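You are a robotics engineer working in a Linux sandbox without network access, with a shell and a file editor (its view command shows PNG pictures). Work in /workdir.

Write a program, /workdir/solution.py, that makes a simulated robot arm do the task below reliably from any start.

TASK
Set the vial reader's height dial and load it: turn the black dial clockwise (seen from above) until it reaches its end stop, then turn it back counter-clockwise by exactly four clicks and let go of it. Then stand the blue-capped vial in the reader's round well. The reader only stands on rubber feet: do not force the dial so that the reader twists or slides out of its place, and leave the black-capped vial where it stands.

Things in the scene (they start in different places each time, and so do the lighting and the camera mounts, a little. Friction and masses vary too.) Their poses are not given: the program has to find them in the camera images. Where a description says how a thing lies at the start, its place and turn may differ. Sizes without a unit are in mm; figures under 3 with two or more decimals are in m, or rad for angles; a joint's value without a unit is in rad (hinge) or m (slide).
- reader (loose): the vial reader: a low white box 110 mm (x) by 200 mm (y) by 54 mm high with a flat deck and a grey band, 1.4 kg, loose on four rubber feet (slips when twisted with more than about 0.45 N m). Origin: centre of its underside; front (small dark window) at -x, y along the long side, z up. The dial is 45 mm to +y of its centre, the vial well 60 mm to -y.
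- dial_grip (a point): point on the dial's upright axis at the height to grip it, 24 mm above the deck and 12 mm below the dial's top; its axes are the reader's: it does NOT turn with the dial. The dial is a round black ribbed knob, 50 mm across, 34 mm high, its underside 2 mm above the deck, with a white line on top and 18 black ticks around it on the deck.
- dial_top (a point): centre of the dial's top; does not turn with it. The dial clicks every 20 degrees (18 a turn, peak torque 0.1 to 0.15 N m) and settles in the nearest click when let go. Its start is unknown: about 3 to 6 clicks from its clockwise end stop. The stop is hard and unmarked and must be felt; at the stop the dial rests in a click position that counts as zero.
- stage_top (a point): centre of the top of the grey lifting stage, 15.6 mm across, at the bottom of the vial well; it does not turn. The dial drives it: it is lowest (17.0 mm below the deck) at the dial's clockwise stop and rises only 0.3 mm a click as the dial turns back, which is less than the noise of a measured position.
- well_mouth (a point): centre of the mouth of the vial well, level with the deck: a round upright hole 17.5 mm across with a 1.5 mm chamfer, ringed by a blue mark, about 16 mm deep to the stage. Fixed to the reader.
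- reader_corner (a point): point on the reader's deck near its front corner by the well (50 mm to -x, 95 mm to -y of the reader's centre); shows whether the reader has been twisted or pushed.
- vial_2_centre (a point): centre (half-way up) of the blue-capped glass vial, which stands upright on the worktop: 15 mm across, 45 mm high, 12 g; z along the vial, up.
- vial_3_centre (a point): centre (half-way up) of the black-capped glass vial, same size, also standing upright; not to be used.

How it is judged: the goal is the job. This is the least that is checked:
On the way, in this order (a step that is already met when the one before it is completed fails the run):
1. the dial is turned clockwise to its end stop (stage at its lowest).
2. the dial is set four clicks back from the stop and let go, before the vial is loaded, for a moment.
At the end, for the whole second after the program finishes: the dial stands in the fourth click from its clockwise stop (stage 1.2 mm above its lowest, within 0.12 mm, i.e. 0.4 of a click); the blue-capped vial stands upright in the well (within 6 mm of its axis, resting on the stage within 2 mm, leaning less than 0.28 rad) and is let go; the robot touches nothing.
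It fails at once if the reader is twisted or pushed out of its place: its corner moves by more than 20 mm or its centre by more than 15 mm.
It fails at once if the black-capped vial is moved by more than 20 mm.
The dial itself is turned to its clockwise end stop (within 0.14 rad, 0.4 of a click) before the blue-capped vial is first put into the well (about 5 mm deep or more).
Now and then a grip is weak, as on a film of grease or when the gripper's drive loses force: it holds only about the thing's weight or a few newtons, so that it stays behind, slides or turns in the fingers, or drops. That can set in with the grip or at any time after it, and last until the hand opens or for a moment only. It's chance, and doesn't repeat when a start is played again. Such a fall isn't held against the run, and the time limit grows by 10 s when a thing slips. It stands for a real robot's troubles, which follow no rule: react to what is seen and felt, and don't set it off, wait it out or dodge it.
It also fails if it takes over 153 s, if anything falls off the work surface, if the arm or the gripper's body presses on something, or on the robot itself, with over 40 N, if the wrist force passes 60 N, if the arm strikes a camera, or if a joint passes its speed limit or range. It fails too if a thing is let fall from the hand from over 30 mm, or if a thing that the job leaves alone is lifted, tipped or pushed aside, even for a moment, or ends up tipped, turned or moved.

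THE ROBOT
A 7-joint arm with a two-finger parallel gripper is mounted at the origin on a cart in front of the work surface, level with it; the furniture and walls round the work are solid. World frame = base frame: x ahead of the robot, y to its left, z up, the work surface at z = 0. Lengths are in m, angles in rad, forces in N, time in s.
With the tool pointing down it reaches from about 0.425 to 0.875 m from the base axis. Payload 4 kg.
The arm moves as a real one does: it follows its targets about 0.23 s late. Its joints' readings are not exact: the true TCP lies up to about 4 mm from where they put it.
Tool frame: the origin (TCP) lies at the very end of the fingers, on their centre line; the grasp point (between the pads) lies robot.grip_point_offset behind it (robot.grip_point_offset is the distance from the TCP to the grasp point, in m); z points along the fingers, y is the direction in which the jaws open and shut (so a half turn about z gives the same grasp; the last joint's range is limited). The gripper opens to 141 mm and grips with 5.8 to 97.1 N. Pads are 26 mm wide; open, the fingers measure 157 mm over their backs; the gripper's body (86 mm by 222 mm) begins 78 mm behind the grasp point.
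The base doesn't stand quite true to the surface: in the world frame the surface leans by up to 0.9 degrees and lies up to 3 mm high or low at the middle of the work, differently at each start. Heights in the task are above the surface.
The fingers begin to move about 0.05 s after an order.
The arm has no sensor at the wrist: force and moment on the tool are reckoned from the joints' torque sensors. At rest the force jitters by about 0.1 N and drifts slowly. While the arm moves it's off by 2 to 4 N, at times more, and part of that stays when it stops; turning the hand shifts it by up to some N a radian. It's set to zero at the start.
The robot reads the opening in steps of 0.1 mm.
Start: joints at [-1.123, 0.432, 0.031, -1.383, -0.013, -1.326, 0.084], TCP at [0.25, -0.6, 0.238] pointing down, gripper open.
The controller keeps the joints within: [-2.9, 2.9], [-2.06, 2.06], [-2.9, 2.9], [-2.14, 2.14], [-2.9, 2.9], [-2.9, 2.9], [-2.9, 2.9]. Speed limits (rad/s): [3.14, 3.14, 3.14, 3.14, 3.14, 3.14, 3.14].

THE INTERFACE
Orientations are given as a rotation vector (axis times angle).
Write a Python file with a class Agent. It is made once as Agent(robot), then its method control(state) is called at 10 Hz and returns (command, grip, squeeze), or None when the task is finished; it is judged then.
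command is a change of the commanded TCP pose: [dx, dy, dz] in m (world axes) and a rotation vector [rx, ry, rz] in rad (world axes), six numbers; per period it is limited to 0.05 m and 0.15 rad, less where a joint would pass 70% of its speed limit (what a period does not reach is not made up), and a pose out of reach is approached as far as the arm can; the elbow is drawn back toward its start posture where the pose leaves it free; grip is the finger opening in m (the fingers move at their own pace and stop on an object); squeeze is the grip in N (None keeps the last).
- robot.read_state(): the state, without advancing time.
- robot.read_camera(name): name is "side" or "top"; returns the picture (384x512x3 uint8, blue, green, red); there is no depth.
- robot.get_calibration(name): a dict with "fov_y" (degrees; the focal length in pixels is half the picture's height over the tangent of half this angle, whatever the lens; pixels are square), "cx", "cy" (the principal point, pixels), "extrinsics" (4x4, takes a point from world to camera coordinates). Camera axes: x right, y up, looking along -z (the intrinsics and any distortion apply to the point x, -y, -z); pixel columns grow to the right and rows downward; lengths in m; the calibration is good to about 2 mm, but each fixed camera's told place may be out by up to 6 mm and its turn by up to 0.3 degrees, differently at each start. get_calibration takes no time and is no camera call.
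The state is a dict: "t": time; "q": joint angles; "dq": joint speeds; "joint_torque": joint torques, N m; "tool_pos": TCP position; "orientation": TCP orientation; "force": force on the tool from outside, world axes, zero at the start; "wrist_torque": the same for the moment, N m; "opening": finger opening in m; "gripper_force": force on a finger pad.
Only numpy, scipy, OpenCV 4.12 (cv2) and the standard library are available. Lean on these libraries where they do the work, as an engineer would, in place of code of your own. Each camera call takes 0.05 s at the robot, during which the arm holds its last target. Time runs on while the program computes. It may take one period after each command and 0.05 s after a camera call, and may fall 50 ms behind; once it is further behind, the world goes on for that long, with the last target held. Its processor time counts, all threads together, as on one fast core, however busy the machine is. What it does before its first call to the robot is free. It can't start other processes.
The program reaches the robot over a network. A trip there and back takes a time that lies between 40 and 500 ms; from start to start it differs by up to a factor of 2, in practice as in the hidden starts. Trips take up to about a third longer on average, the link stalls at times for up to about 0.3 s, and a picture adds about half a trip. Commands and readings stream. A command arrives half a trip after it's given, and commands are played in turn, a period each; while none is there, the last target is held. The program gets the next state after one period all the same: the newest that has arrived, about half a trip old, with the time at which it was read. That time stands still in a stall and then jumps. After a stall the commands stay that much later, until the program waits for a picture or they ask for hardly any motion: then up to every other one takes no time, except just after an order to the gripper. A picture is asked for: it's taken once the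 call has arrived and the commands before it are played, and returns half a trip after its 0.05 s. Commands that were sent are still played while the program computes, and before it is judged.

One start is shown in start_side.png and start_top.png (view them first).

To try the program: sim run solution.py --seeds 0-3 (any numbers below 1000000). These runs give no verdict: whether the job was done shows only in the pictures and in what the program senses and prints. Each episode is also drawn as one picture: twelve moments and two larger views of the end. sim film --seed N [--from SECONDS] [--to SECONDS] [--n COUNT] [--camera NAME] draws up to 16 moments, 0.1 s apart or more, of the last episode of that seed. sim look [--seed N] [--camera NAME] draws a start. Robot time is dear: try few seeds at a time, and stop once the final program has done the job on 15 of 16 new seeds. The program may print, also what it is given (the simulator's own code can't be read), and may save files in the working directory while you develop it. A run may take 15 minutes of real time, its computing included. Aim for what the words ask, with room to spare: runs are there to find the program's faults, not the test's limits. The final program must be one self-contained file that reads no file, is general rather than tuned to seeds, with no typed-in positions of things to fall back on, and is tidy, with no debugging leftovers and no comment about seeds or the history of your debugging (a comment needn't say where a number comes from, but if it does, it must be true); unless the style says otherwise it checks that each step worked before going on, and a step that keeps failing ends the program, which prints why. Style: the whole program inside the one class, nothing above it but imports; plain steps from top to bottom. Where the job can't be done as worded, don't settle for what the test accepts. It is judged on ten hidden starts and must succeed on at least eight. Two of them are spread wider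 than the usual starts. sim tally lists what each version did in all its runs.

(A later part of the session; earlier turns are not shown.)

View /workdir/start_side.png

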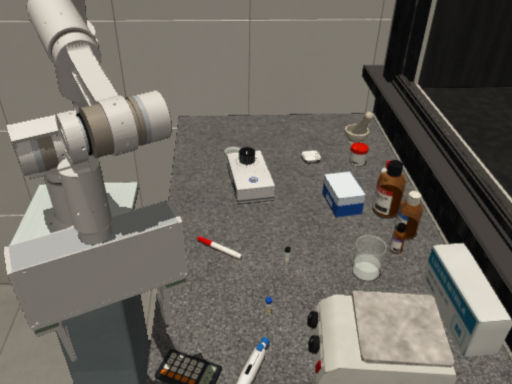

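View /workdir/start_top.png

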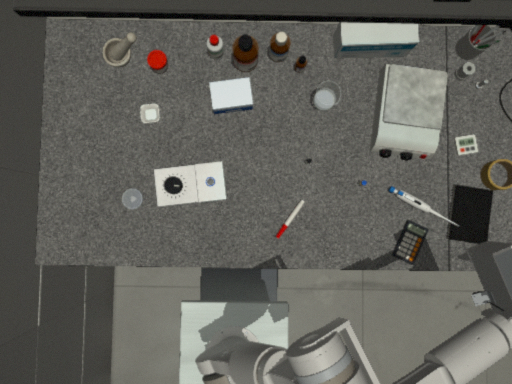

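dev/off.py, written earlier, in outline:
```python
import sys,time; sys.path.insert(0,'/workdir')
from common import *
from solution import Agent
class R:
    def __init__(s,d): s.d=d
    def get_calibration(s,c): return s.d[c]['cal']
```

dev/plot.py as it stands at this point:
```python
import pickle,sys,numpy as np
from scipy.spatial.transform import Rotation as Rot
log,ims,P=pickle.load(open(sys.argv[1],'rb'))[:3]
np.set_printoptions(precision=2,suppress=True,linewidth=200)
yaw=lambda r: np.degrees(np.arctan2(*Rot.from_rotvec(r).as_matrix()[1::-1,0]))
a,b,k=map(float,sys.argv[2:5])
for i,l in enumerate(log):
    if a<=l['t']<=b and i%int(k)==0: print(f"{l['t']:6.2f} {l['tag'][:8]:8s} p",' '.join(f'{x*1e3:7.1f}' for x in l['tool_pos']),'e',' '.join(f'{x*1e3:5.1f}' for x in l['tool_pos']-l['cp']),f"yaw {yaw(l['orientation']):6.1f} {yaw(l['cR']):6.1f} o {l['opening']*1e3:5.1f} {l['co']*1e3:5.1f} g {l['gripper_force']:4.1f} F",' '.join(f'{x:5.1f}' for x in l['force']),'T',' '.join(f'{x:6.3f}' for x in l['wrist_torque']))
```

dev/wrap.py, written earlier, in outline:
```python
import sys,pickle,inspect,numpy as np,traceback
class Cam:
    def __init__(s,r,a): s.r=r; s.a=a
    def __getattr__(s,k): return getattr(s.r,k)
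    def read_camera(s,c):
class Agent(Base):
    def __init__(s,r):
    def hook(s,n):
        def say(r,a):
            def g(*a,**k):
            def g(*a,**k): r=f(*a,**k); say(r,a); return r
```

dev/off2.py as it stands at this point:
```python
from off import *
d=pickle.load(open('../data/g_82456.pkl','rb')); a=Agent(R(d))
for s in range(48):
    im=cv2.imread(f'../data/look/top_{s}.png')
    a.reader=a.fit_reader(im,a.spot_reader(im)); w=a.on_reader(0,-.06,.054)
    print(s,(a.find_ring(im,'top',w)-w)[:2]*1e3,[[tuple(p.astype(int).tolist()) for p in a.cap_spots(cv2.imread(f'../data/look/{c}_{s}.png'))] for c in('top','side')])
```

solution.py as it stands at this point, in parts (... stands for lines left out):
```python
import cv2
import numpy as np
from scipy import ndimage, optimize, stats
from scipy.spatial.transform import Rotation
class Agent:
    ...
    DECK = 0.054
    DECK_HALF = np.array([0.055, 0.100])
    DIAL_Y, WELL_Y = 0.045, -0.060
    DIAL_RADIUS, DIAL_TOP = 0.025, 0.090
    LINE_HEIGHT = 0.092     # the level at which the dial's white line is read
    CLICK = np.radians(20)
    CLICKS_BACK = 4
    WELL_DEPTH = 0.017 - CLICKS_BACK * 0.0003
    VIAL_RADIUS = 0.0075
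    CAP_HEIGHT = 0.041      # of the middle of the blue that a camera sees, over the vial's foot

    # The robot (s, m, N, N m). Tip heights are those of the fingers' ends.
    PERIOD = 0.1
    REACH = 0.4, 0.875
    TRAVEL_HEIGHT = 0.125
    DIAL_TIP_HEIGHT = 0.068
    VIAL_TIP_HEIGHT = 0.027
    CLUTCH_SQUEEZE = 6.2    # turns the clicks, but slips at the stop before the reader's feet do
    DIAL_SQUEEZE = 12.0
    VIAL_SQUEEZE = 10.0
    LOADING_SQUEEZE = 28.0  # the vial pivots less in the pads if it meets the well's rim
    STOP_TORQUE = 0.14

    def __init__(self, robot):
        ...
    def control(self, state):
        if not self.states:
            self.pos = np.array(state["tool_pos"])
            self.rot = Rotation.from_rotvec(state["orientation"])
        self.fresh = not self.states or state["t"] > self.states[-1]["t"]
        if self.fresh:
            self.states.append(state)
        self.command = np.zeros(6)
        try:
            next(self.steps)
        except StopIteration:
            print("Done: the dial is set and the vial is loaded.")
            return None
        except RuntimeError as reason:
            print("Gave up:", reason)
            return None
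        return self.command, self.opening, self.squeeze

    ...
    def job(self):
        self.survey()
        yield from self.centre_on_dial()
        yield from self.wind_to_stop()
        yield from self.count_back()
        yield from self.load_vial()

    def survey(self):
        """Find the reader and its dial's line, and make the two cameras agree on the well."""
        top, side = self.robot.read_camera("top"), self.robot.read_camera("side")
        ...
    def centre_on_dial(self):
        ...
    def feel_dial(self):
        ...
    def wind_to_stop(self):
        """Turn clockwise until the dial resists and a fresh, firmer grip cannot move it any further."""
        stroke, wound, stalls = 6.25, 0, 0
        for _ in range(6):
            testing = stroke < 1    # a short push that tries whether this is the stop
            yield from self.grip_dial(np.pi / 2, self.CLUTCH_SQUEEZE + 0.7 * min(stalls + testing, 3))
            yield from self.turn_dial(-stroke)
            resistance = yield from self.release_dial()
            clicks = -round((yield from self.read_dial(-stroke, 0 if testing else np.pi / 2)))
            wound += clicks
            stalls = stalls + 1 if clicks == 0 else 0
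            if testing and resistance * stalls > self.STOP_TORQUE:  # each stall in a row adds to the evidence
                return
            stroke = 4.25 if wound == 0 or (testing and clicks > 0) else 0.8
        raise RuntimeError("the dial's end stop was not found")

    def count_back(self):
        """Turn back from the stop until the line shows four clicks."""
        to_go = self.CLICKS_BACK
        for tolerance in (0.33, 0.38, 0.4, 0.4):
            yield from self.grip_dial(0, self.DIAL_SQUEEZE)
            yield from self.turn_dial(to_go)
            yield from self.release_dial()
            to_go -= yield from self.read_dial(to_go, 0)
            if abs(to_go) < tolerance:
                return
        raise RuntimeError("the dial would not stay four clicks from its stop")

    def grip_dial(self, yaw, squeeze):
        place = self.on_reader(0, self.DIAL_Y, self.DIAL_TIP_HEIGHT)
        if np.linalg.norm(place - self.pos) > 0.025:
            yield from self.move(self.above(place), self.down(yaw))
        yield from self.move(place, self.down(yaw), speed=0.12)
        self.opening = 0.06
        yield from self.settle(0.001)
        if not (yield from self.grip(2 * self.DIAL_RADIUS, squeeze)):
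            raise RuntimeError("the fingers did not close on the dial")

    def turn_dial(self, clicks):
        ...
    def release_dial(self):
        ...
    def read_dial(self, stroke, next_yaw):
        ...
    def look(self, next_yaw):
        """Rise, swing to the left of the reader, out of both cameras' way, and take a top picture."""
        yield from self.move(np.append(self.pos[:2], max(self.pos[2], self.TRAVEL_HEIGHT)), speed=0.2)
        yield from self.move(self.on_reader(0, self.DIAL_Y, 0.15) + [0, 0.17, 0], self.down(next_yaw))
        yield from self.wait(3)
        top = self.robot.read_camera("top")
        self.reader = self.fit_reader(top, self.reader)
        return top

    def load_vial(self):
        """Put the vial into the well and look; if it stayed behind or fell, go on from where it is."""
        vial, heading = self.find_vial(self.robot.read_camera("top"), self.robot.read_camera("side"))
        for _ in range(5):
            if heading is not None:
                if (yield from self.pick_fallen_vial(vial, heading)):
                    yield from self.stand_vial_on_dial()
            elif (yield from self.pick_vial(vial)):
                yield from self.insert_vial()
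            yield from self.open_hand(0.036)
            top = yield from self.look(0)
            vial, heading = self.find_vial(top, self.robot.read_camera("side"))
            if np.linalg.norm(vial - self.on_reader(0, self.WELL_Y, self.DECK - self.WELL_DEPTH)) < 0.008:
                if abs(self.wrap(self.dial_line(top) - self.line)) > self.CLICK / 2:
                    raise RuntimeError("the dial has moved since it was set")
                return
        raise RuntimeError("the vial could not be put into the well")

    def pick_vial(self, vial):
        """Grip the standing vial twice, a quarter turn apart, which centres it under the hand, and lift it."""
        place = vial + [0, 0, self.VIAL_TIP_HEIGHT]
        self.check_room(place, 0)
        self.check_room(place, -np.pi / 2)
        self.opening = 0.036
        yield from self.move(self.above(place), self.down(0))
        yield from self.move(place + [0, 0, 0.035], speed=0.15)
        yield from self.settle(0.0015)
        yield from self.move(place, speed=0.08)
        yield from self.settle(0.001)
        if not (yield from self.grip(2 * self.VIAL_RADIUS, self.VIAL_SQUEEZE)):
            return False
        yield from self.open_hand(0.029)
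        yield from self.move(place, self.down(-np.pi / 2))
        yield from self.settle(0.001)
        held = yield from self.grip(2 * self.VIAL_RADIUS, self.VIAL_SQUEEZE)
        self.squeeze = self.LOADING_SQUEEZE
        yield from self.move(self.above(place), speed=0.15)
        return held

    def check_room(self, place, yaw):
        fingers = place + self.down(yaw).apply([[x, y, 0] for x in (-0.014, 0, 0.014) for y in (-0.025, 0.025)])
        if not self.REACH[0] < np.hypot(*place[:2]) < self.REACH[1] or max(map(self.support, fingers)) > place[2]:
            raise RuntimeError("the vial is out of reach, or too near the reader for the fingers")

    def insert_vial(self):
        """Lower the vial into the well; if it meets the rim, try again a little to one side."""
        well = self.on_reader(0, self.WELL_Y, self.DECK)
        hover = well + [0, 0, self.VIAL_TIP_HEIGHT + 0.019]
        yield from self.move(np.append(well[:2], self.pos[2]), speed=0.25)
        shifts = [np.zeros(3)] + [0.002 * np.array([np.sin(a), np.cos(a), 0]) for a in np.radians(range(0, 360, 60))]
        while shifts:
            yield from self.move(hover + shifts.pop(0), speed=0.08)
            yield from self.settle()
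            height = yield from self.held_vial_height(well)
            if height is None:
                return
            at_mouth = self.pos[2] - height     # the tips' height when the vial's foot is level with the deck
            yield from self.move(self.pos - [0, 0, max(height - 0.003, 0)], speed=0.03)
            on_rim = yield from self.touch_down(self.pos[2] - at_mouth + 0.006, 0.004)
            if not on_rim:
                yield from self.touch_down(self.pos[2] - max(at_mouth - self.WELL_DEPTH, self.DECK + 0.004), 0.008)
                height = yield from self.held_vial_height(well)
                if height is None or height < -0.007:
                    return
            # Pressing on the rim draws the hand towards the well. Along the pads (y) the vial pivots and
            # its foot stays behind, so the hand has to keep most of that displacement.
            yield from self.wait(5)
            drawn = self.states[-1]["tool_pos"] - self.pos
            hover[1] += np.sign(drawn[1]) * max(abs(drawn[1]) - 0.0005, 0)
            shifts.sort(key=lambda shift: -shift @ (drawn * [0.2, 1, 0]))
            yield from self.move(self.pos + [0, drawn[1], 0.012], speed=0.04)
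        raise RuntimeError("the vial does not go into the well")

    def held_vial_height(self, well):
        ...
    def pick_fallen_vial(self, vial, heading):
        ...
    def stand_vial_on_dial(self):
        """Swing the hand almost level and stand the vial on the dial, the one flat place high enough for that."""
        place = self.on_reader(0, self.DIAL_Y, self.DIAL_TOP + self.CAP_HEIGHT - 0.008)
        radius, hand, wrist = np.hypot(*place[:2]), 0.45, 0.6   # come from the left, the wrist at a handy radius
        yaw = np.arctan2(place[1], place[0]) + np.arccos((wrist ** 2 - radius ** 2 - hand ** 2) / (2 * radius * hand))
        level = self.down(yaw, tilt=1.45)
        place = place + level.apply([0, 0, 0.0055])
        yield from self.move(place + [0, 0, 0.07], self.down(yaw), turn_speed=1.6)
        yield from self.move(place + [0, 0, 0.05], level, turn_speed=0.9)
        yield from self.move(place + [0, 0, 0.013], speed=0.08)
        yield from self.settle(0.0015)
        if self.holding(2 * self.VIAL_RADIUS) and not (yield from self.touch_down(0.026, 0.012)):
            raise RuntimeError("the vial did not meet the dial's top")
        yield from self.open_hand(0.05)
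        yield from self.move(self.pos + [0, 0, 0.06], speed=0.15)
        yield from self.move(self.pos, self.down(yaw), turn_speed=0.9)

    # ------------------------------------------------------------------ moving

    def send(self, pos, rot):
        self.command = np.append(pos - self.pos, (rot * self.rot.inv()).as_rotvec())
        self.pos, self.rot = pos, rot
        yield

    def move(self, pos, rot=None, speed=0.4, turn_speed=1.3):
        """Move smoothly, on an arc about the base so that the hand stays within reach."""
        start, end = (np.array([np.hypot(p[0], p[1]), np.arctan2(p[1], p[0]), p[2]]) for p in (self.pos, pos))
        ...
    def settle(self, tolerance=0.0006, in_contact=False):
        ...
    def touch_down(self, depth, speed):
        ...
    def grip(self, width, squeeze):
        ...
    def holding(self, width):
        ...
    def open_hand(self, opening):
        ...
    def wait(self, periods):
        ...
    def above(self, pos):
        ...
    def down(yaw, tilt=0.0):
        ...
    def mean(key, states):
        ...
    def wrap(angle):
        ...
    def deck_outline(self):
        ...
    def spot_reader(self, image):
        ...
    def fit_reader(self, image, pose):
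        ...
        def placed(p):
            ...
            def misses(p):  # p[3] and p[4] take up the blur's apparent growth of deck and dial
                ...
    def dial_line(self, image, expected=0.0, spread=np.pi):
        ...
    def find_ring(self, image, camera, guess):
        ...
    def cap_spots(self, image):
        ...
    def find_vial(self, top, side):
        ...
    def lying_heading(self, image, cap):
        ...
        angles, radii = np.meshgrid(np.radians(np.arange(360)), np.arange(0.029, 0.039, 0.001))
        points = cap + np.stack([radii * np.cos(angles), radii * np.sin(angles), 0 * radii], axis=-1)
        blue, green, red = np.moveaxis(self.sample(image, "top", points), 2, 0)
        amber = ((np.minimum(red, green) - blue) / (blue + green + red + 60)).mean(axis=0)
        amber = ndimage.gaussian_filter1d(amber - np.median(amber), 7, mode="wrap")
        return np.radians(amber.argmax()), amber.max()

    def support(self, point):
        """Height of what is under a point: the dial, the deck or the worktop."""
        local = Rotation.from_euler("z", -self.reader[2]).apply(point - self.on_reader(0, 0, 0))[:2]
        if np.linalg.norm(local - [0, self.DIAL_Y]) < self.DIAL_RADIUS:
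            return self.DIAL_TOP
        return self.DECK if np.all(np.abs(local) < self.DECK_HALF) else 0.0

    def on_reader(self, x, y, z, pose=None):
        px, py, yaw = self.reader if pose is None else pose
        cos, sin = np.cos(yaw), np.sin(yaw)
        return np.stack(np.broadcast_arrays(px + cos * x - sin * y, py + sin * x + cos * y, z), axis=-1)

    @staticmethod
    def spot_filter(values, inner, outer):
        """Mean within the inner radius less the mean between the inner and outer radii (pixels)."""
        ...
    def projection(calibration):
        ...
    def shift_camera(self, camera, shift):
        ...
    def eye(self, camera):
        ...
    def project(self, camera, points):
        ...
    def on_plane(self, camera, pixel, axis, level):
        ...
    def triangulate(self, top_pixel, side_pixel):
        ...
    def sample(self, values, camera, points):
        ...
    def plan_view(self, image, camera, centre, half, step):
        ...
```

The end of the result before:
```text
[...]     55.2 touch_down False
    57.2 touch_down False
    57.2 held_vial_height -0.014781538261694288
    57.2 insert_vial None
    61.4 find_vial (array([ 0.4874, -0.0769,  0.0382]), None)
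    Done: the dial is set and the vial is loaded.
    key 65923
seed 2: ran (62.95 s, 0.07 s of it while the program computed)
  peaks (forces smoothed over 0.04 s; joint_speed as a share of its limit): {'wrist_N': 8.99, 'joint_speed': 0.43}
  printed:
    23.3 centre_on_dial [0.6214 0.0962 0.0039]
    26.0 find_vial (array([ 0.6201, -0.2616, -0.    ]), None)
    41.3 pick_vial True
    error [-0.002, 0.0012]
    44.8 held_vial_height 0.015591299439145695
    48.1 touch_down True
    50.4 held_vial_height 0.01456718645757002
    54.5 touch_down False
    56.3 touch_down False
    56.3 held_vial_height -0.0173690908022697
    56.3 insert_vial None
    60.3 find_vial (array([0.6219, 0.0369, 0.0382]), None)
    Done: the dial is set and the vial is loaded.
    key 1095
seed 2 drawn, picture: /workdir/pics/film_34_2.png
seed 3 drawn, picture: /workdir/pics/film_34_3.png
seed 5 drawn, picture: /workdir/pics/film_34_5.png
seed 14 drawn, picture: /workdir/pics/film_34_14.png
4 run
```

```bash
cd /workdir/dev; cat > v10.py <<'E'
from off import *
np.set_printoptions(precision=1,suppress=True)
log,ims,P=pickle.load(open(f'../data/r_{sys.argv[1]}.pkl','rb'))
for i in range(1,len(log)-10):
    if log[i-1]['tag']=='touch_down' and log[i]['tag']!='touch_down':
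        r=log[i-8]; print(round(log[i]['t'],1),'aim',log[i-1]['cp'][:2]*1e3,'at',log[i]['tool_pos']*1e3,'later',log[i+5]['tool_pos']*1e3,'dF',log[i+4]['force']-r['force'],'dT',log[i+4]['wrist_torque']-r['wrist_torque'])
d=pickle.load(open('../data/g_82456.pkl','rb')); a=Agent(R(d)); a.cameras=P
top=[im for c,im,t,_ in ims if c=='top'][1]; a.reader=a.fit_reader(top,a.spot_reader(top)); w=a.on_reader(0,-.06,.054); print('well',w*1e3,'ring top',a.find_ring(top,'top',w)*1e3)
x,y=a.project('side',w+[0,0,.02]).astype(int); o=[]
for c,im,t,_ in ims:
    if c=='side' and t>40: o.append(cv2.resize(im[y-22:y+18,x-14:x+14],None,fx=8,fy=8,interpolation=cv2.INTER_CUBIC)); print([(a.on_plane('side',p,1,w[1])-w)*1e3 for p in a.cap_spots(im) if abs(p[0]-x)<6])
cv2.imwrite('../pics/z1.png',np.hstack(o))
E
python3 v10.py 18802; cd ..; python3 dev/plot.py data/r_18802.pkl 38 47 3 | cut -c1-150;  python3 dev/plot.py data/r_18802.pkl 14.8 16.2 1 | cut -c1-150
```

View /workdir/pics/z1.png

```text
53.3 aim [502.4   4.4] at [502.5   4.5  84.3] later [502.7   4.7  83.9] dF [-3.5  2.  17.9] dT [0.6 0.7 0.1]
59.3 aim [502.4   6.4] at [502.5   6.3  83.9] later [502.6   6.2  83.5] dF [-4.3  0.6 18.6] dT [ 0.2  0.9 -0. ]
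65.5 aim [502.4   2.4] at [502.5   2.3  84.6] later [503.8   2.5  84.1] dF [-1.9  1.9 17.4] dT [ 0.4  0.4 -0.1]
71.4 aim [504.1   5.4] at [504.2   5.4  84.1] later [504.4   5.4  83.7] dF [-4.5  1.  17.3] dT [ 0.   1.3 -0.1]
77.4 aim [504.1   3.4] at [504.2   3.4  84.2] later [504.5   3.5  83.9] dF [-2.8  2.3 17.3] dT [0.4 0.9 0. ]
84.7 aim [500.6   5.4] at [500.2   5.1  84.2] later [500.6   5.2  83.7] dF [-1.6  1.4 17.7] dT [ 0.3  0.4 -0.2]
92.0 aim [500.6   3.4] at [500.7   3.4  84.5] later [501.    3.6  84.1] dF [-2.9  2.1 14.4] dT [0.5 0.8 0.2]
well [502.4   6.7  54. ] ring top [501.9   7.2  54. ]
[array([-1.1,  0. , 53.9])]
[array([-1. ,  0. , 55.2])]
[array([-0.6,  0. , 53.1])]
[array([ 1.6,  0. , 54.7])]
[array([ 1.6,  0. , 54. ])]
[array([-2.8,  0. , 54.6])]
[array([-2.3,  0. , 53.8])]
 38.23 grip     p   591.2  -316.5    26.3 e  -0.2   0.1  -0.7 yaw   -0.0    0.0 o  36.1  21.0 g  0.0 F  -1.2  -3.9   0.8 T -0.971  0.538  0.660
 38.49 grip     p   591.0  -316.4    25.8 e  -0.3   0.1  -1.2 yaw   -0.0    0.0 o  36.1  12.0 g  0.0 F  -1.0  -4.3   0.4 T -1.179  0.413  0.690
 38.79 grip     p   590.9  -316.4    25.4 e  -0.5   0.2  -1.6 yaw   -0.0    0.0 o  28.2   3.0 g  0.0 F  -1.3  -4.3  -0.0 T -1.227  0.467  0.751
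 39.12 grip     p   591.3  -316.5    26.7 e  -0.1   0.0  -0.3 yaw   -0.0    0.0 o  18.6   3.0 g  0.0 F  -1.1  -4.0   0.2 T -1.110  0.423  0.690
 39.42 pick_via p   591.4  -316.6    27.0 e   0.0   0.0  -0.0 yaw   -0.0    0.0 o  14.2  29.0 g  7.5 F  -1.5  -4.0  -0.3 T -1.164  0.497  0.719
 39.68 pick_via p   591.4  -316.6    27.0 e   0.0   0.0   0.0 yaw   -0.0    0.0 o  14.6  29.0 g  2.3 F  -1.6  -4.0  -0.3 T -1.157  0.481  0.725
 40.03 pick_via p   591.4  -316.6    27.0 e   0.1  -0.0   0.0 yaw   -0.0    0.0 o  14.6  29.0 g  2.3 F  -1.6  -4.0  -0.1 T -1.139  0.548  0.759
 40.33 pick_via p   591.4  -316.6    27.0 e   0.0  -0.0   0.0 yaw   -0.0   -2.8 o  28.9  29.0 g  0.0 F  -1.5  -4.0   0.1 T -1.145  0.578  0.770
 40.63 pick_via p   591.4  -316.6    27.0 e   0.0  -0.0   0.0 yaw   -0.0  -15.4 o  29.0  29.0 g  0.0 F  -1.5  -4.2   0.2 T -1.159  0.550  0.769
 40.93 pick_via p   591.3  -316.6    27.0 e  -0.0   0.0   0.0 yaw   -0.2  -34.4 o  29.0  29.0 g  0.0 F  -2.0  -4.3   0.7 T -1.144  0.768  0.877
 41.23 pick_via p   590.2  -316.1    27.6 e  -1.2   0.5   0.6 yaw   -4.6  -55.6 o  29.0  29.0 g  0.0 F  -0.7  -3.4  -0.5 T -1.021  0.182  0.456
 41.51 pick_via p   590.3  -316.0    29.4 e  -1.1   0.5   2.4 yaw  -15.6  -74.6 o  29.0  29.0 g  0.0 F  -0.6  -3.0  -1.6 T -1.157  0.125  0.348
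 41.77 pick_via p   590.3  -315.9    29.3 e  -1.1   0.7   2.3 yaw  -30.9  -87.2 o  29.0  29.0 g  0.0 F   0.0  -1.7   0.2 T -0.401  0.008  0.043
 42.12 pick_via p   590.3  -315.7    29.1 e  -1.0   0.8   2.1 yaw  -55.7  -90.0 o  29.0  29.0 g  0.0 F   0.1  -1.9  -0.5 T -0.619 -0.009 -0.147
 42.39 pick_via p   590.4  -315.6    29.1 e  -1.0   0.9   2.1 yaw  -72.3  -90.0 o  29.0  29.0 g  0.0 F   0.6  -1.1  -0.6 T -0.367 -0.098 -0.215
 42.67 pick_via p   590.5  -315.6    29.1 e  -0.9   1.0   2.1 yaw  -84.6  -90.0 o  29.0  29.0 g  0.0 F   0.7  -0.1   0.1 T  0.044 -0.206 -0.099
 43.02 pick_via p   590.4  -316.3    28.1 e  -1.0   0.3   1.1 yaw  -89.7  -90.0 o  29.0  29.0 g  0.0 F   1.9  -0.5  -1.2 T -0.245 -0.422 -0.311
 43.33 pick_via p   592.1  -316.8    25.7 e   0.8  -0.2  -1.3 yaw  -90.0  -90.0 o  29.0  29.0 g  0.0 F   1.8  -0.6  -0.6 T -0.201 -0.512 -0.293
 43.62 pick_via p   591.5  -316.7    26.7 e   0.2  -0.1  -0.3 yaw  -90.0  -90.0 o  29.0  29.0 g  0.0 F   1.8   0.1  -0.8 T -0.045 -0.443 -0.209
 43.92 grip     p   591.4  -316.6    27.0 e   0.0  -0.1   0.0 yaw  -90.0  -90.0 o  29.0  20.0 g  0.0 F   1.5  -0.4  -0.9 T -0.192 -0.345 -0.224
 44.23 grip     p   591.4  -316.6    27.0 e   0.0  -0.0   0.0 yaw  -90.0  -90.0 o  29.0  11.0 g  0.0 F   1.6  -0.6  -1.0 T -0.226 -0.379 -0.294
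 44.52 grip     p   591.4  -316.6    27.0 e   0.0  -0.0   0.0 yaw  -90.0  -90.0 o  24.2   5.0 g  0.0 F   1.7  -0.7  -0.9 T -0.263 -0.402 -0.307
 44.82 grip     p   591.4  -316.6    27.0 e   0.0  -0.0   0.0 yaw  -90.0  -90.0 o  15.1   5.0 g  0.7 F   1.9  -0.6  -1.0 T -0.258 -0.423 -0.311
 45.12 pick_via p   591.4  -316.6    27.0 e   0.0  -0.0 -21.2 yaw  -90.0  -90.0 o  14.4   5.0 g  9.9 F   1.7  -0.6  -1.0 T -0.247 -0.392 -0.298
 45.43 pick_via p   591.4  -316.6    27.0 e   0.0  -0.0 -63.5 yaw  -90.0  -90.0 o  14.4   5.0 g  9.9 F   1.6  -0.5  -1.1 T -0.249 -0.382 -0.299
 45.72 pick_via p   591.7  -316.8    28.5 e   0.4  -0.2 -93.7 yaw  -90.0  -90.0 o  13.9   5.0 g 27.7 F   2.5  -0.8  -1.7 T -0.368 -0.522 -0.397
 45.98 insert_v p   589.2  -315.6    45.2 e  -2.4  -9.5 -79.8 yaw  -90.0  -90.0 o  13.9   5.0 g 27.7 F   1.6  -0.1  -2.0 T -0.152 -0.315 -0.214
 46.33 insert_v p   591.6  -316.6    90.3 e   1.4 -57.7 -34.7 yaw  -90.0  -90.0 o  13.9   5.0 g 27.7 F   2.3  -0.8  -1.2 T -0.361 -0.492 -0.387
 46.62 insert_v p   591.6  -316.6   118.0 e  10.3 -126.9  -7.0 yaw  -90.0  -90.0 o  13.9   5.0 g 27.7 F   1.6  -0.3  -1.3 T -0.208 -0.225 -0.203
 46.88 insert_v p   593.0  -310.7   125.7 e  30.9 -194.4   0.7 yaw  -90.4  -90.0 o  13.9   5.0 g 27.7 F   3.3  -1.3  -0.2 T -0.416 -0.769 -0.506
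 14.80 feel_dia p   502.3   110.8    68.0 e   0.0  -0.0   0.0 yaw   -0.0   -0.0 o  53.0  48.6 g  0.0 F  -1.0  -3.4  -0.1 T -0.995  0.346  0.583
 14.88 feel_dia p   502.3   110.8    68.0 e   0.0  -0.0   0.0 yaw   -0.0   -0.0 o  52.4  48.0 g  0.0 F  -1.0  -3.4  -0.0 T -0.977  0.357  0.578
 14.98 feel_dia p   502.3   110.8    68.0 e   0.0   0.0   0.0 yaw   -0.0   -0.0 o  51.8  47.4 g  0.1 F  -1.1  -3.3  -0.1 T -0.969  0.392  0.614
 15.10 feel_dia p   502.3   111.1    68.0 e   0.0   0.3   0.0 yaw    0.0   -0.0 o  51.2  86.0 g  0.3 F  -1.3  -2.9  -0.3 T -0.916  0.452  0.649
 15.18 feel_dia p   502.3   111.4    68.0 e   0.0   0.5   0.0 yaw    0.0   -0.0 o  50.7  86.0 g  0.5 F  -1.2  -2.2  -0.4 T -0.772  0.408  0.624
 15.26 feel_dia p   502.3   111.6    68.0 e   0.0   0.8   0.0 yaw    0.0   -0.0 o  50.1  86.0 g  0.8 F  -1.5  -1.3  -0.5 T -0.504  0.492  0.614
 15.38 feel_dia p   502.3   111.6    68.0 e   0.0   0.8   0.0 yaw    0.0   -0.0 o  49.9  86.0 g  6.2 F  -1.6  -1.0  -0.7 T -0.440  0.461  0.618
 15.47 feel_dia p   502.3   111.6    68.0 e   0.0   0.8   0.0 yaw    0.0   -0.0 o  49.9  86.0 g  6.2 F  -1.6  -0.7  -0.6 T -0.358  0.505  0.623
 15.60 feel_dia p   502.3   111.6    68.0 e   0.0   0.8   0.0 yaw    0.0   -0.0 o  49.9  86.0 g  6.2 F  -1.6  -0.1  -0.7 T -0.266  0.496  0.618
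 15.68 feel_dia p   502.3   111.6    68.0 e   0.0   0.7   0.0 yaw    0.0   -0.0 o  49.9  86.0 g  6.2 F  -1.7   0.0  -0.6 T -0.205  0.518  0.626
 15.79 feel_dia p   502.2   110.3    68.1 e  -0.0  -0.5   0.1 yaw   -0.1   -0.0 o  54.7  86.0 g  0.0 F  -1.3  -3.0  -0.4 T -0.769  0.410  0.490
 15.83 feel_dia p   502.3   109.6    68.1 e   0.0  -1.2   0.1 yaw   -0.1   -0.0 o  59.7  86.0 g  0.0 F  -1.4  -2.2  -0.3 T -0.576  0.476  0.488
 15.98 feel_dia p   502.2   110.0    68.1 e  -0.1  -0.8   0.1 yaw   -0.1   -0.0 o  80.3  86.0 g  0.0 F  -2.0  -1.6  -0.1 T -0.569  0.569  0.556
 16.10 centre_o p   502.2   110.0    68.0 e  -0.1  -0.8   0.0 yaw   -0.1    0.7 o  85.6  86.0 g  0.0 F  -1.9  -2.2  -0.1 T -0.654  0.629  0.593
 16.19 centre_o p   502.1   110.1    68.0 e  -0.1  -0.7   0.0 yaw   -0.0    2.8 o  85.9  86.0 g  0.0 F  -1.7  -2.5  -0.3 T -0.754  0.555  0.596
```

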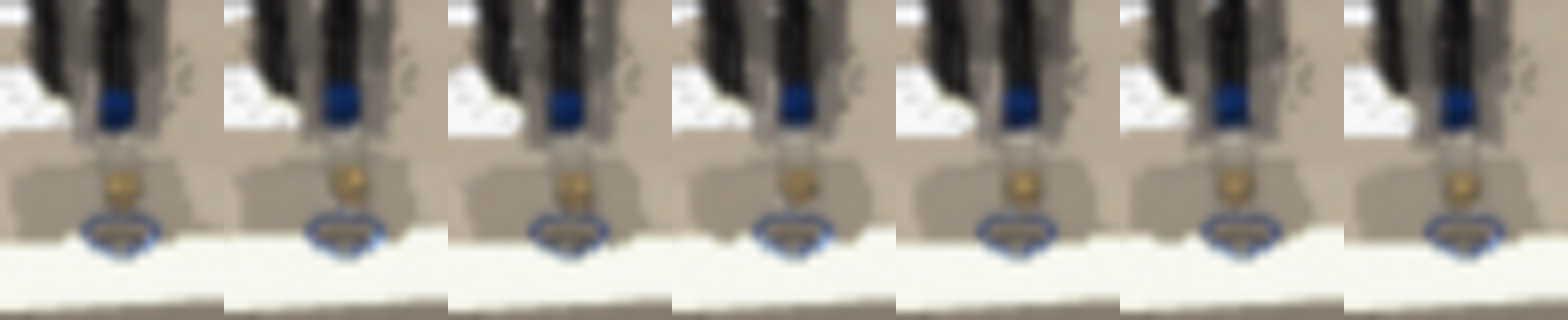

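```bash
cd /workdir; cat > dev/tilt.py <<'E'
import sys; sys.path.insert(0,'/workdir/dev')
import wrap, drop1, numpy as np
class Agent(drop1.Agent):
    def control(s,st): return wrap.Agent.control(s,st)
    def insert_vial(s):
        w=s.on_reader(0,s.WELL_Y,.1)
        yield from s.move(np.append(w[:2],s.pos[2]),speed=.25)
        for y in (-90,-150,-30,0):
            yield from s.move(w,s.down(np.radians(y)),speed=.08); yield from s.settle(); s.robot.read_camera('side')
        yield from s.move(w,s.down(-np.pi/2))
        yield from wrap.Base.insert_vial(s)
E
sim run dev/tilt.py --seeds 5,3,7 | grep -v "feel\|fit_r\|grip"; cd dev; cat > v11.py <<'E'
from off import *
from scipy import ndimage
np.set_printoptions(precision=1,suppress=True)
d=pickle.load(open('../data/g_82456.pkl','rb')); a=Agent(R(d)); rows=[]
for k in sys.argv[1:]:
    log,ims,P=pickle.load(open(f'../data/r_{k}.pkl','rb')); a.cameras=P
    top=[im for c,im,t,_ in ims if c=='top'][1]; a.reader=a.fit_reader(top,a.spot_reader(top)); w=a.on_reader(0,-.06,.054); o=[]; r=[]
    for im in [im for c,im,t,_ in ims if c=='side'][2:8]:
        Z,X=np.mgrid[.075:-.015:-.00025,-.03:.03:.00025]; v=a.sample(im,'side',w+np.stack([X,0*X,Z],-1)); o.append(v.clip(0,255).astype('u1')); o[-1][:,120]=(0,255,0)
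        am=(np.minimum(v[...,1],v[...,2])-v[...,0])/(v.sum(2)+60); am=ndimage.gaussian_filter(am-np.median(am),12)*(abs(X)<.01); i=np.unravel_index(am.argmax(),am.shape); r.append((round(X[i]*1e3,1),round(Z[i]*1e3,1),round(float(am[i]),3)))
    print(k,np.array(r)[:,:2].tolist(),np.array(r)[:,2].tolist()); rows.append(np.hstack(o))
cv2.imwrite('../pics/z1.png',np.vstack(rows))
E
python3 v11.py 18802 51528 91111
```

View /workdir/pics/z1.png

```text
seed 5: ran (104.24 s)
  peaks (forces smoothed over 0.04 s; joint_speed as a share of its limit): {'wrist_N': 22.09, 'joint_speed': 0.44}
  printed:
    26.4 centre_on_dial [0.5014 0.0667 0.0154]
    29.1 find_vial (array([ 0.5914, -0.3166, -0.    ]), None)
    45.9 pick_vial True
    65.7 held_vial_height 0.014312414603546902
    69.4 touch_down True
    71.7 held_vial_height 0.013838092156036458
    75.6 touch_down True
    78.0 held_vial_height 0.016252662564987558
    81.2 touch_down True
    83.5 held_vial_height 0.013730342135782253
    87.4 touch_down True
    89.8 held_vial_height 0.013951158433880922
    94.4 touch_down False
    96.5 touch_down False
    96.5 held_vial_height -0.017259915784812146
    96.5 insert_vial None
    101.0 find_vial (array([0.5034, 0.0049, 0.0382]), None)
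    Done: the dial is set and the vial is loaded.
    key 18802
seed 3: ran (68.33 s)
  peaks (forces smoothed over 0.04 s; joint_speed as a share of its limit): {'wrist_N': 4.8, 'joint_speed': 0.44}
  printed:
    22.1 centre_on_dial [0.5345 0.0397 0.2711]
    24.9 find_vial (array([ 0.4586, -0.2549, -0.    ]), None)
    38.4 pick_vial True
    56.2 held_vial_height 0.014755747707006578
    60.2 touch_down False
    62.0 touch_down False
    62.0 held_vial_height -0.015346685436399304
    62.0 insert_vial None
    65.8 find_vial (array([ 0.5514, -0.0176,  0.0382]), None)
    Done: the dial is set and the vial is loaded.
    key 51528
seed 7: ran (79.42 s, 0.05 s of it while the program computed)
  peaks (forces smoothed over 0.04 s; joint_speed as a share of its limit): {'wrist_N': 10.23, 'joint_speed': 0.43}
  printed:
    25.3 centre_on_dial [0.5616 0.1105 0.1033]
    28.0 find_vial (array([ 0.5381, -0.4469, -0.    ]), None)
    44.8 pick_vial True
    65.9 held_vial_height 0.011164675210033476
    70.2 touch_down False
    72.1 touch_down False
    72.1 held_vial_height -0.01563091229845806
    72.1 insert_vial None
    76.3 find_vial (array([0.5697, 0.0509, 0.0382]), None)
    Done: the dial is set and the vial is loaded.
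    key 91111
seed 3 drawn, picture: /workdir/pics/film_37_3.png
seed 5 drawn, picture: /workdir/pics/film_37_5.png
seed 7 drawn, picture: /workdir/pics/film_37_7.png
3 run
18802 [[0.5, 21.2], [1.3, 21.2], [0.5, 24.0], [-1.0, 24.7], [1.5, 22.8], [2.5, 21.2]] [0.055, 0.045, 0.051, 0.051, 0.051, 0.053]
51528 [[0.3, 24.0], [0.5, 22.2], [-1.0, 23.0], [-1.7, 23.5], [0.0, 24.0], [0.3, -2.0]] [0.043, 0.046, 0.045, 0.046, 0.043, 0.03]
91111 [[0.0, 18.2], [3.0, 18.5], [-0.2, 19.5], [-0.5, 19.5], [0.8, 18.7], [0.8, -2.5]] [0.039, 0.04, 0.039, 0.042, 0.04, 0.019]
```

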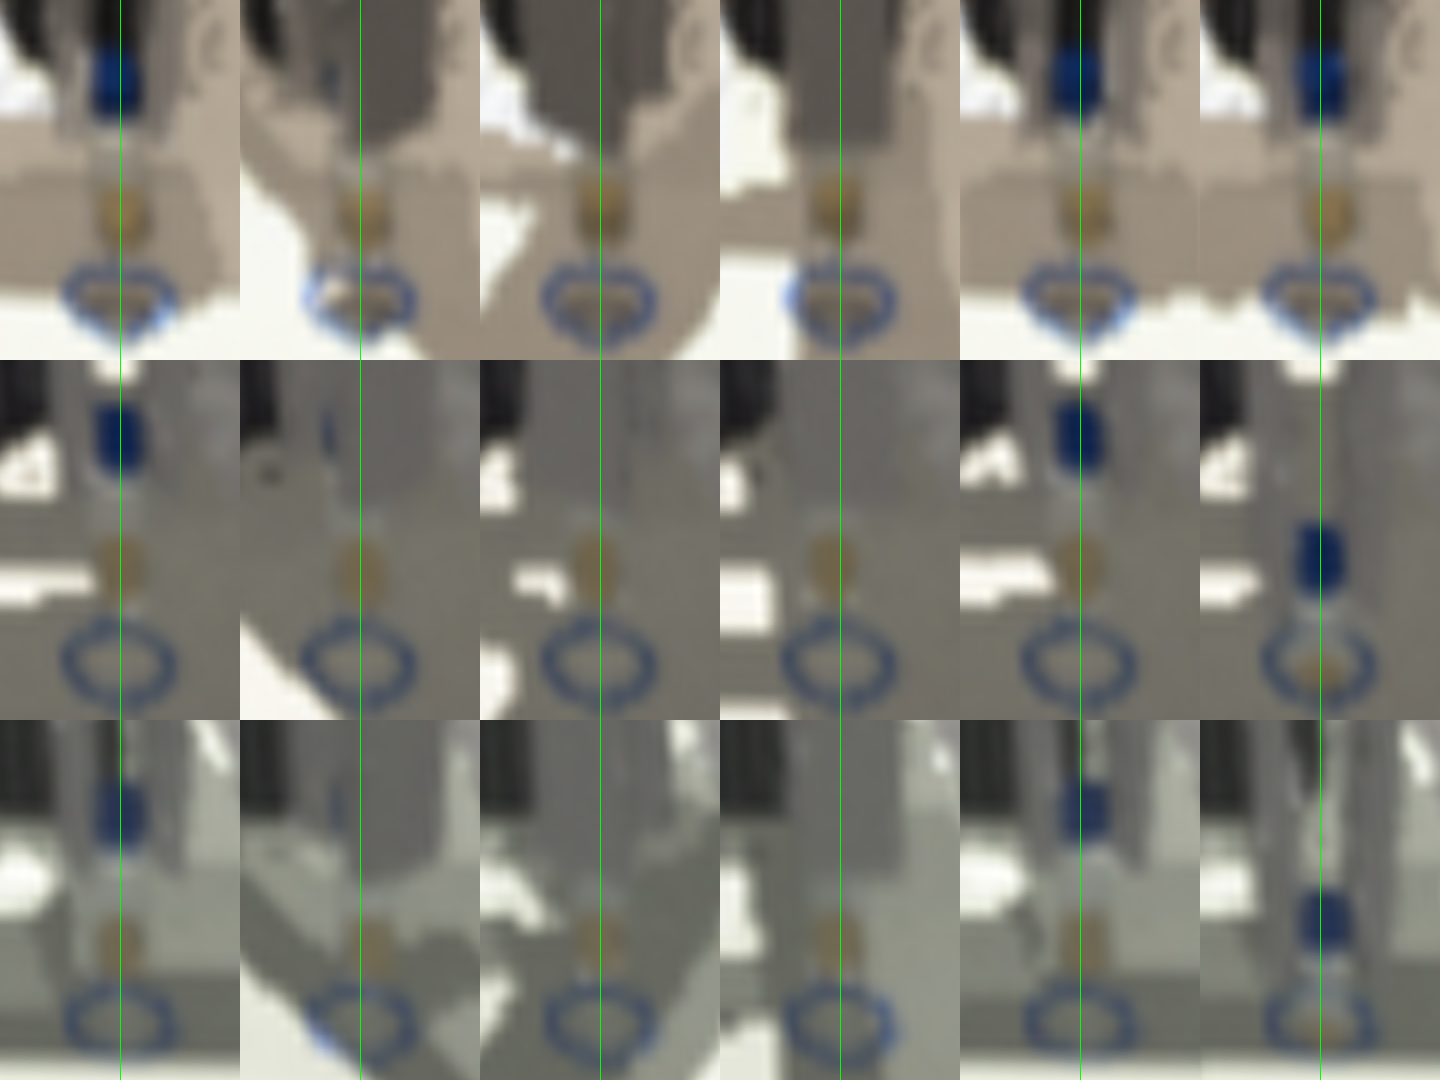

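```bash
cd /workdir; python3 - <<'E'
s=open('/workdir/solution.py').read()
def rep(a,b):
    global s
    assert a in s,a
    s=s.replace(a,b)
rep("    VIAL_TIP_HEIGHT = 0.027\n","    VIAL_TIP_HEIGHT = 0.021     # a grip this long straightens the vial; a short one can jam it aslant\n    CROWDED_TIP_HEIGHT = 0.028  # passes over things that lie beside the vial\n")
rep('''        vial, heading = self.find_vial(self.robot.read_camera("top"), self.robot.read_camera("side"))
''','''        top = self.robot.read_camera("top")
        vial, heading = self.find_vial(top, self.robot.read_camera("side"))
''')
rep("self.pick_vial(vial)):","self.pick_vial(vial, self.crowded(top, vial))):")
rep("def pick_vial(self, vial):","def pick_vial(self, vial, crowded):")
rep("place = vial + [0, 0, self.VIAL_TIP_HEIGHT]","place = vial + [0, 0, self.CROWDED_TIP_HEIGHT if crowded else self.VIAL_TIP_HEIGHT]")
rep("place + [0, 0, 0.035], speed=0.15","vial + [0, 0, 0.062], speed=0.15")
rep("hover = well + [0, 0, self.VIAL_TIP_HEIGHT + 0.019]","hover = well + [0, 0, 0.044]")
rep('''    def support(self''','''    def crowded(self, image, vial):
        """Whether anything lighter than the ground lies within the fingers' sweep round the vial."""
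        angles, radii = np.meshgrid(np.radians(np.arange(0, 360, 5)), np.arange(0.02, 0.035, 0.002))
        points = vial + np.stack([radii * np.cos(angles), radii * np.sin(angles), 0 * radii + 0.015], axis=-1)
        colours = self.sample(cv2.blur(image, (3, 3)), "top", points)
        return np.any(colours > 1.4 * np.median(colours, axis=(0, 1)))

    def support(self''')
open('/workdir/solution.py','w').write(s)
E
sed -i "s/ pick_vial / pick_vial crowded /" dev/wrap.py
cd dev; cat > off5.py <<'E'
from off import *
d=pickle.load(open('../data/g_82456.pkl','rb')); a=Agent(R(d)); o=[]
for s in range(140):
    im=cv2.imread(f'../data/look/top_{s}.png'); v=a.on_plane('top',a.cap_spots(im)[0],2,.041)*[1,1,0]
    if a.crowded(im,v): o.append(s)
print(o)
E
python3 off5.py; cd ..; sim run dev/tilt.py --seeds 5,3,7 | grep -v "feel\|fit_r"; cd dev; python3 v11.py 18802 51528 91111
```

```text
[102, 117]
seed 5: ran (81.22 s, 0.05 s of it while the program computed)
  peaks (forces smoothed over 0.04 s; joint_speed as a share of its limit): {'wrist_N': 7.61, 'joint_speed': 0.44}
  printed:
    26.2 centre_on_dial [0.5014 0.0667 0.0154]
    28.9 find_vial (array([ 0.5914, -0.3166, -0.    ]), None)
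    28.9 crowded False
    39.2 grip (True, 0.014518000000000001, 10.0)
    44.8 grip (True, 0.014756, 9.8)
    45.9 pick_vial True
    66.6 held_vial_height 0.018992114205228144
    71.3 touch_down False
    73.4 touch_down False
    73.4 held_vial_height -0.017178763836217553
    73.4 insert_vial None
    78.0 find_vial (array([0.5037, 0.0053, 0.0382]), None)
    Done: the dial is set and the vial is loaded.
    key 18802
seed 3: ran (69.15 s)
  peaks (forces smoothed over 0.04 s; joint_speed as a share of its limit): {'wrist_N': 4.8, 'joint_speed': 0.44}
  printed:
    22.1 centre_on_dial [0.5345 0.0397 0.2711]
    24.9 find_vial (array([ 0.4586, -0.2549, -0.    ]), None)
    24.9 crowded False
    33.0 grip (True, 0.014518000000000001, 10.0)
    37.6 grip (True, 0.014518000000000001, 9.9)
    38.6 pick_vial True
    56.7 held_vial_height 0.01857996891896449
    60.8 touch_down False
    62.7 touch_down False
    62.7 held_vial_height -0.01538022804998554
    62.7 insert_vial None
    66.6 find_vial (array([ 0.5512, -0.0176,  0.0382]), None)
    Done: the dial is set and the vial is loaded.
    key 51528
seed 7: ran (80.44 s, 0.05 s of it while the program computed)
  peaks (forces smoothed over 0.04 s; joint_speed as a share of its limit): {'wrist_N': 10.23, 'joint_speed': 0.43}
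  printed:
    25.3 centre_on_dial [0.5616 0.1105 0.1033]
    28.0 find_vial (array([ 0.5381, -0.4469, -0.    ]), None)
    28.0 crowded False
    38.4 grip (True, 0.014518000000000001, 9.9)
    44.1 grip (True, 0.014518000000000001, 10.0)
    45.2 pick_vial True
    66.5 held_vial_height 0.014776197422106535
    71.0 touch_down False
    73.0 touch_down False
    73.0 held_vial_height -0.015478968921418007
    73.0 insert_vial None
    77.3 find_vial (array([0.5697, 0.051 , 0.0382]), None)
    Done: the dial is set and the vial is loaded.
    key 91111
seed 3 drawn, picture: /workdir/pics/film_40_3.png
seed 5 drawn, picture: /workdir/pics/film_40_5.png
seed 7 drawn, picture: /workdir/pics/film_40_7.png
3 run
18802 [[-0.2, 27.0], [0.3, 27.5], [0.3, 29.8], [-0.5, 30.2], [0.8, 26.2], [0.0, -1.3]] [0.059, 0.048, 0.051, 0.053, 0.051, 0.018]
51528 [[-0.2, 29.2], [0.3, 28.2], [-1.0, 29.0], [-1.7, 29.5], [0.0, 27.2], [0.0, -2.0]] [0.042, 0.043, 0.043, 0.043, 0.043, 0.031]
91111 [[0.3, 23.7], [2.5, 23.2], [0.0, 25.2], [-0.5, 25.0], [1.0, 23.2], [0.8, -2.3]] [0.041, 0.04, 0.042, 0.04, 0.039, 0.022]
```

```bash
cd /workdir; python3 - <<'E'
s=open('/workdir/solution.py').read()
def rep(a,b):
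    global s
    assert a in s,a
    s=s.replace(a,b)
rep("np.arange(0.02, 0.035, 0.002)","np.arange(0.02, 0.039, 0.002)")
rep('''                yield from self.touch_down(self.pos[2] - max(at_mouth - self.WELL_DEPTH, self.DECK + 0.004), 0.008)
                height = yield from self.held_vial_height(well)
                if height is None or height < -0.007:
                    return
''','''                lowest = max(at_mouth - self.WELL_DEPTH, self.DECK + 0.004)
                yield from self.touch_down(max(self.pos[2] - lowest, 0), 0.008)
                height = yield from self.held_vial_height(well)
                if height is None or height < (self.pos[2] - at_mouth) / 2:     # lost, or gone down with the hand
                    return
            print("The vial met the well's rim.")
''')
rep('''        except StopIteration:
            print("Done: the dial is set and the vial is loaded.")
            return None
''','''        except StopIteration:
            return None
''')
rep('''        yield from self.centre_on_dial()
        yield from self.wind_to_stop()
        yield from self.count_back()
        yield from self.load_vial()
''','''        yield from self.centre_on_dial()
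        corner = self.on_reader(*-self.DECK_HALF, self.DECK)
        yield from self.wind_to_stop()
        yield from self.count_back()
        yield from self.load_vial()
        moved = np.linalg.norm(self.on_reader(*-self.DECK_HALF, self.DECK) - corner)
        print(f"Done: the vial stands in the well. The reader's corner has moved by {1000 * moved:.1f} mm.")
''')
rep('''            stalls = stalls + 1 if clicks == 0 else 0
''','''            stalls = stalls + 1 if clicks == 0 else 0
            print(f"The dial went {clicks} clicks clockwise and resisted with {resistance:.2f} N m.")
''')
rep('''            if abs(to_go) < tolerance:''','''            print(f"The dial stands {self.CLICKS_BACK - to_go:.2f} clicks from its stop.")
            if abs(to_go) < tolerance:''')
rep('''                return
        raise RuntimeError("the vial could not be put''','''                return
            print("The vial is not in the well yet: it", "stands" if heading is None else "lies", "at", vial.round(3))
        raise RuntimeError("the vial could not be put''')
rep('''    def grip_dial(self, yaw, squeeze):
        place = self.on_reader(0, self.DIAL_Y, self.DIAL_TIP_HEIGHT)
''','''    def grip_dial(self, yaw, squeeze):
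        """Grip the dial, coming from above unless the fingers are already round it."""
        place = self.on_reader(0, self.DIAL_Y, self.DIAL_TIP_HEIGHT)
''')
rep('''    def check_room(self, place, yaw):
''','''    def check_room(self, place, yaw):
        """Make sure that the open fingers can come down to this place."""
''')
rep('''    def send(self, pos, rot):
''','''    def send(self, pos, rot):
        """Command this pose for one period."""
''')
rep('''    def on_reader(self, x, y, z, pose=None):
''','''    def on_reader(self, x, y, z, pose=None):
        """World coordinates of points given in the reader's frame."""
''')
rep('''        radius, hand, wrist = np.hypot(*place[:2]), 0.45, 0.6   # come from the left, the wrist at a handy radius
''','''        # Come from the left, at the angle that puts the wrist, a hand's length back, at a handy radius.
        radius, hand, wrist = np.hypot(*place[:2]), 0.45, 0.6
''')
rep("        place = place + level.apply([0, 0, 0.0055])\n","        place = place + level.apply([0, 0, 0.0055])     # the vial is held just behind the tips\n")
rep("on the dial, the one flat place high enough for that.","on the dial, whose top is high enough for that.")
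open('/workdir/solution.py','w').write(s)
E
awk 'length>120' solution.py; wc -l solution.py; sim run solution.py --seeds 1000-1007
```

```text
            points.append(outward * self.DIAL_RADIUS + [0, self.DIAL_Y, self.DIAL_TOP if far_side else self.DECK + 0.002])
                     if miss < 0.008 and -0.015 < cap[2] - self.support(cap) < 0.06 and np.hypot(*cap[:2]) < self.REACH[1]]
626 solution.py
seed 1000: ran (87.97 s, 0.07 s of it while the program computed)
  peaks (forces smoothed over 0.04 s; joint_speed as a share of its limit): {'wrist_N': 10.08, 'joint_speed': 0.45}
  printed:
    The dial went 5 clicks clockwise and resisted with -0.03 N m.
    The dial went 0 clicks clockwise and resisted with 0.35 N m.
    The dial stands 3.85 clicks from its stop.
    Done: the vial stands in the well. The reader's corner has moved by 0.6 mm.
seed 1001: ran (94.31 s)
  peaks (forces smoothed over 0.04 s; joint_speed as a share of its limit): {'wrist_N': 9.43, 'joint_speed': 0.48}
  printed:
    The dial went 4 clicks clockwise and resisted with 0.10 N m.
    The dial went 0 clicks clockwise and resisted with 0.24 N m.
    The dial stands 4.25 clicks from its stop.
    Done: the vial stands in the well. The reader's corner has moved by 0.3 mm.
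seed 1002: ran (89.12 s, 0.05 s of it while the program computed)
  peaks (forces smoothed over 0.04 s; joint_speed as a share of its limit): {'wrist_N': 9.12, 'joint_speed': 0.46}
  printed:
    The dial went 4 clicks clockwise and resisted with 0.09 N m.
    The dial went 0 clicks clockwise and resisted with 0.31 N m.
    The dial stands 4.10 clicks from its stop.
    Done: the vial stands in the well. The reader's corner has moved by 0.1 mm.
seed 1003: ran (89.98 s, 0.07 s of it while the program computed)
  peaks (forces smoothed over 0.04 s; joint_speed as a share of its limit): {'wrist_N': 7.94, 'joint_speed': 0.48}
  printed:
    The dial went 5 clicks clockwise and resisted with 0.40 N m.
    The dial went 0 clicks clockwise and resisted with 0.20 N m.
    The dial stands 3.90 clicks from its stop.
    Done: the vial stands in the well. The reader's corner has moved by 0.1 mm.
seed 1004: ran (93.6 s)
  peaks (forces smoothed over 0.04 s; joint_speed as a share of its limit): {'wrist_N': 7.37, 'joint_speed': 0.46}
  printed:
    The dial went 5 clicks clockwise and resisted with 0.18 N m.
    The dial went 0 clicks clockwise and resisted with 0.29 N m.
    The dial stands 3.85 clicks from its stop.
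    Done: the vial stands in the well. The reader's corner has moved by 0.0 mm.
seed 1005: ran (113.87 s, 0.05 s of it while the program computed)
  peaks (forces smoothed over 0.04 s; joint_speed as a share of its limit): {'wrist_N': 9.56, 'joint_speed': 0.45}
  printed:
    The dial went 5 clicks clockwise and resisted with 0.11 N m.
    The dial went 0 clicks clockwise and resisted with 0.24 N m.
    The dial stands 4.00 clicks from its stop.
    The vial met the well's rim.
    The vial met the well's rim.
    The vial met the well's rim.
    Done: the vial stands in the well. The reader's corner has moved by 0.1 mm.
seed 1006: ran (97.17 s)
  peaks (forces smoothed over 0.04 s; joint_speed as a share of its limit): {'wrist_N': 11.05, 'joint_speed': 0.45}
  printed:
    The dial went 5 clicks clockwise and resisted with 0.20 N m.
    The dial went 0 clicks clockwise and resisted with 0.21 N m.
    The dial stands 3.95 clicks from its stop.
    Done: the vial stands in the well. The reader's corner has moved by 1.4 mm.
seed 1007: ran (92.93 s)
  peaks (forces smoothed over 0.04 s; joint_speed as a share of its limit): {'wrist_N': 8.47, 'joint_speed': 0.46}
  printed:
    The dial went 5 clicks clockwise and resisted with -0.15 N m.
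    The dial went 0 clicks clockwise and resisted with 0.28 N m.
    The dial stands 4.00 clicks from its stop.
    Done: the vial stands in the well. The reader's corner has moved by 0.1 mm.
seed 1000 drawn, picture: /workdir/pics/film_48_1000.png
seed 1001 drawn, picture: /workdir/pics/film_48_1001.png
seed 1002 drawn, picture: /workdir/pics/film_48_1002.png
seed 1003 drawn, picture: /workdir/pics/film_48_1003.png
seed 1004 drawn, picture: /workdir/pics/film_48_1004.png
seed 1005 drawn, picture: /workdir/pics/film_48_1005.png
seed 1006 drawn, picture: /workdir/pics/film_48_1006.png
seed 1007 drawn, picture: /workdir/pics/film_48_1007.png
8 run
```

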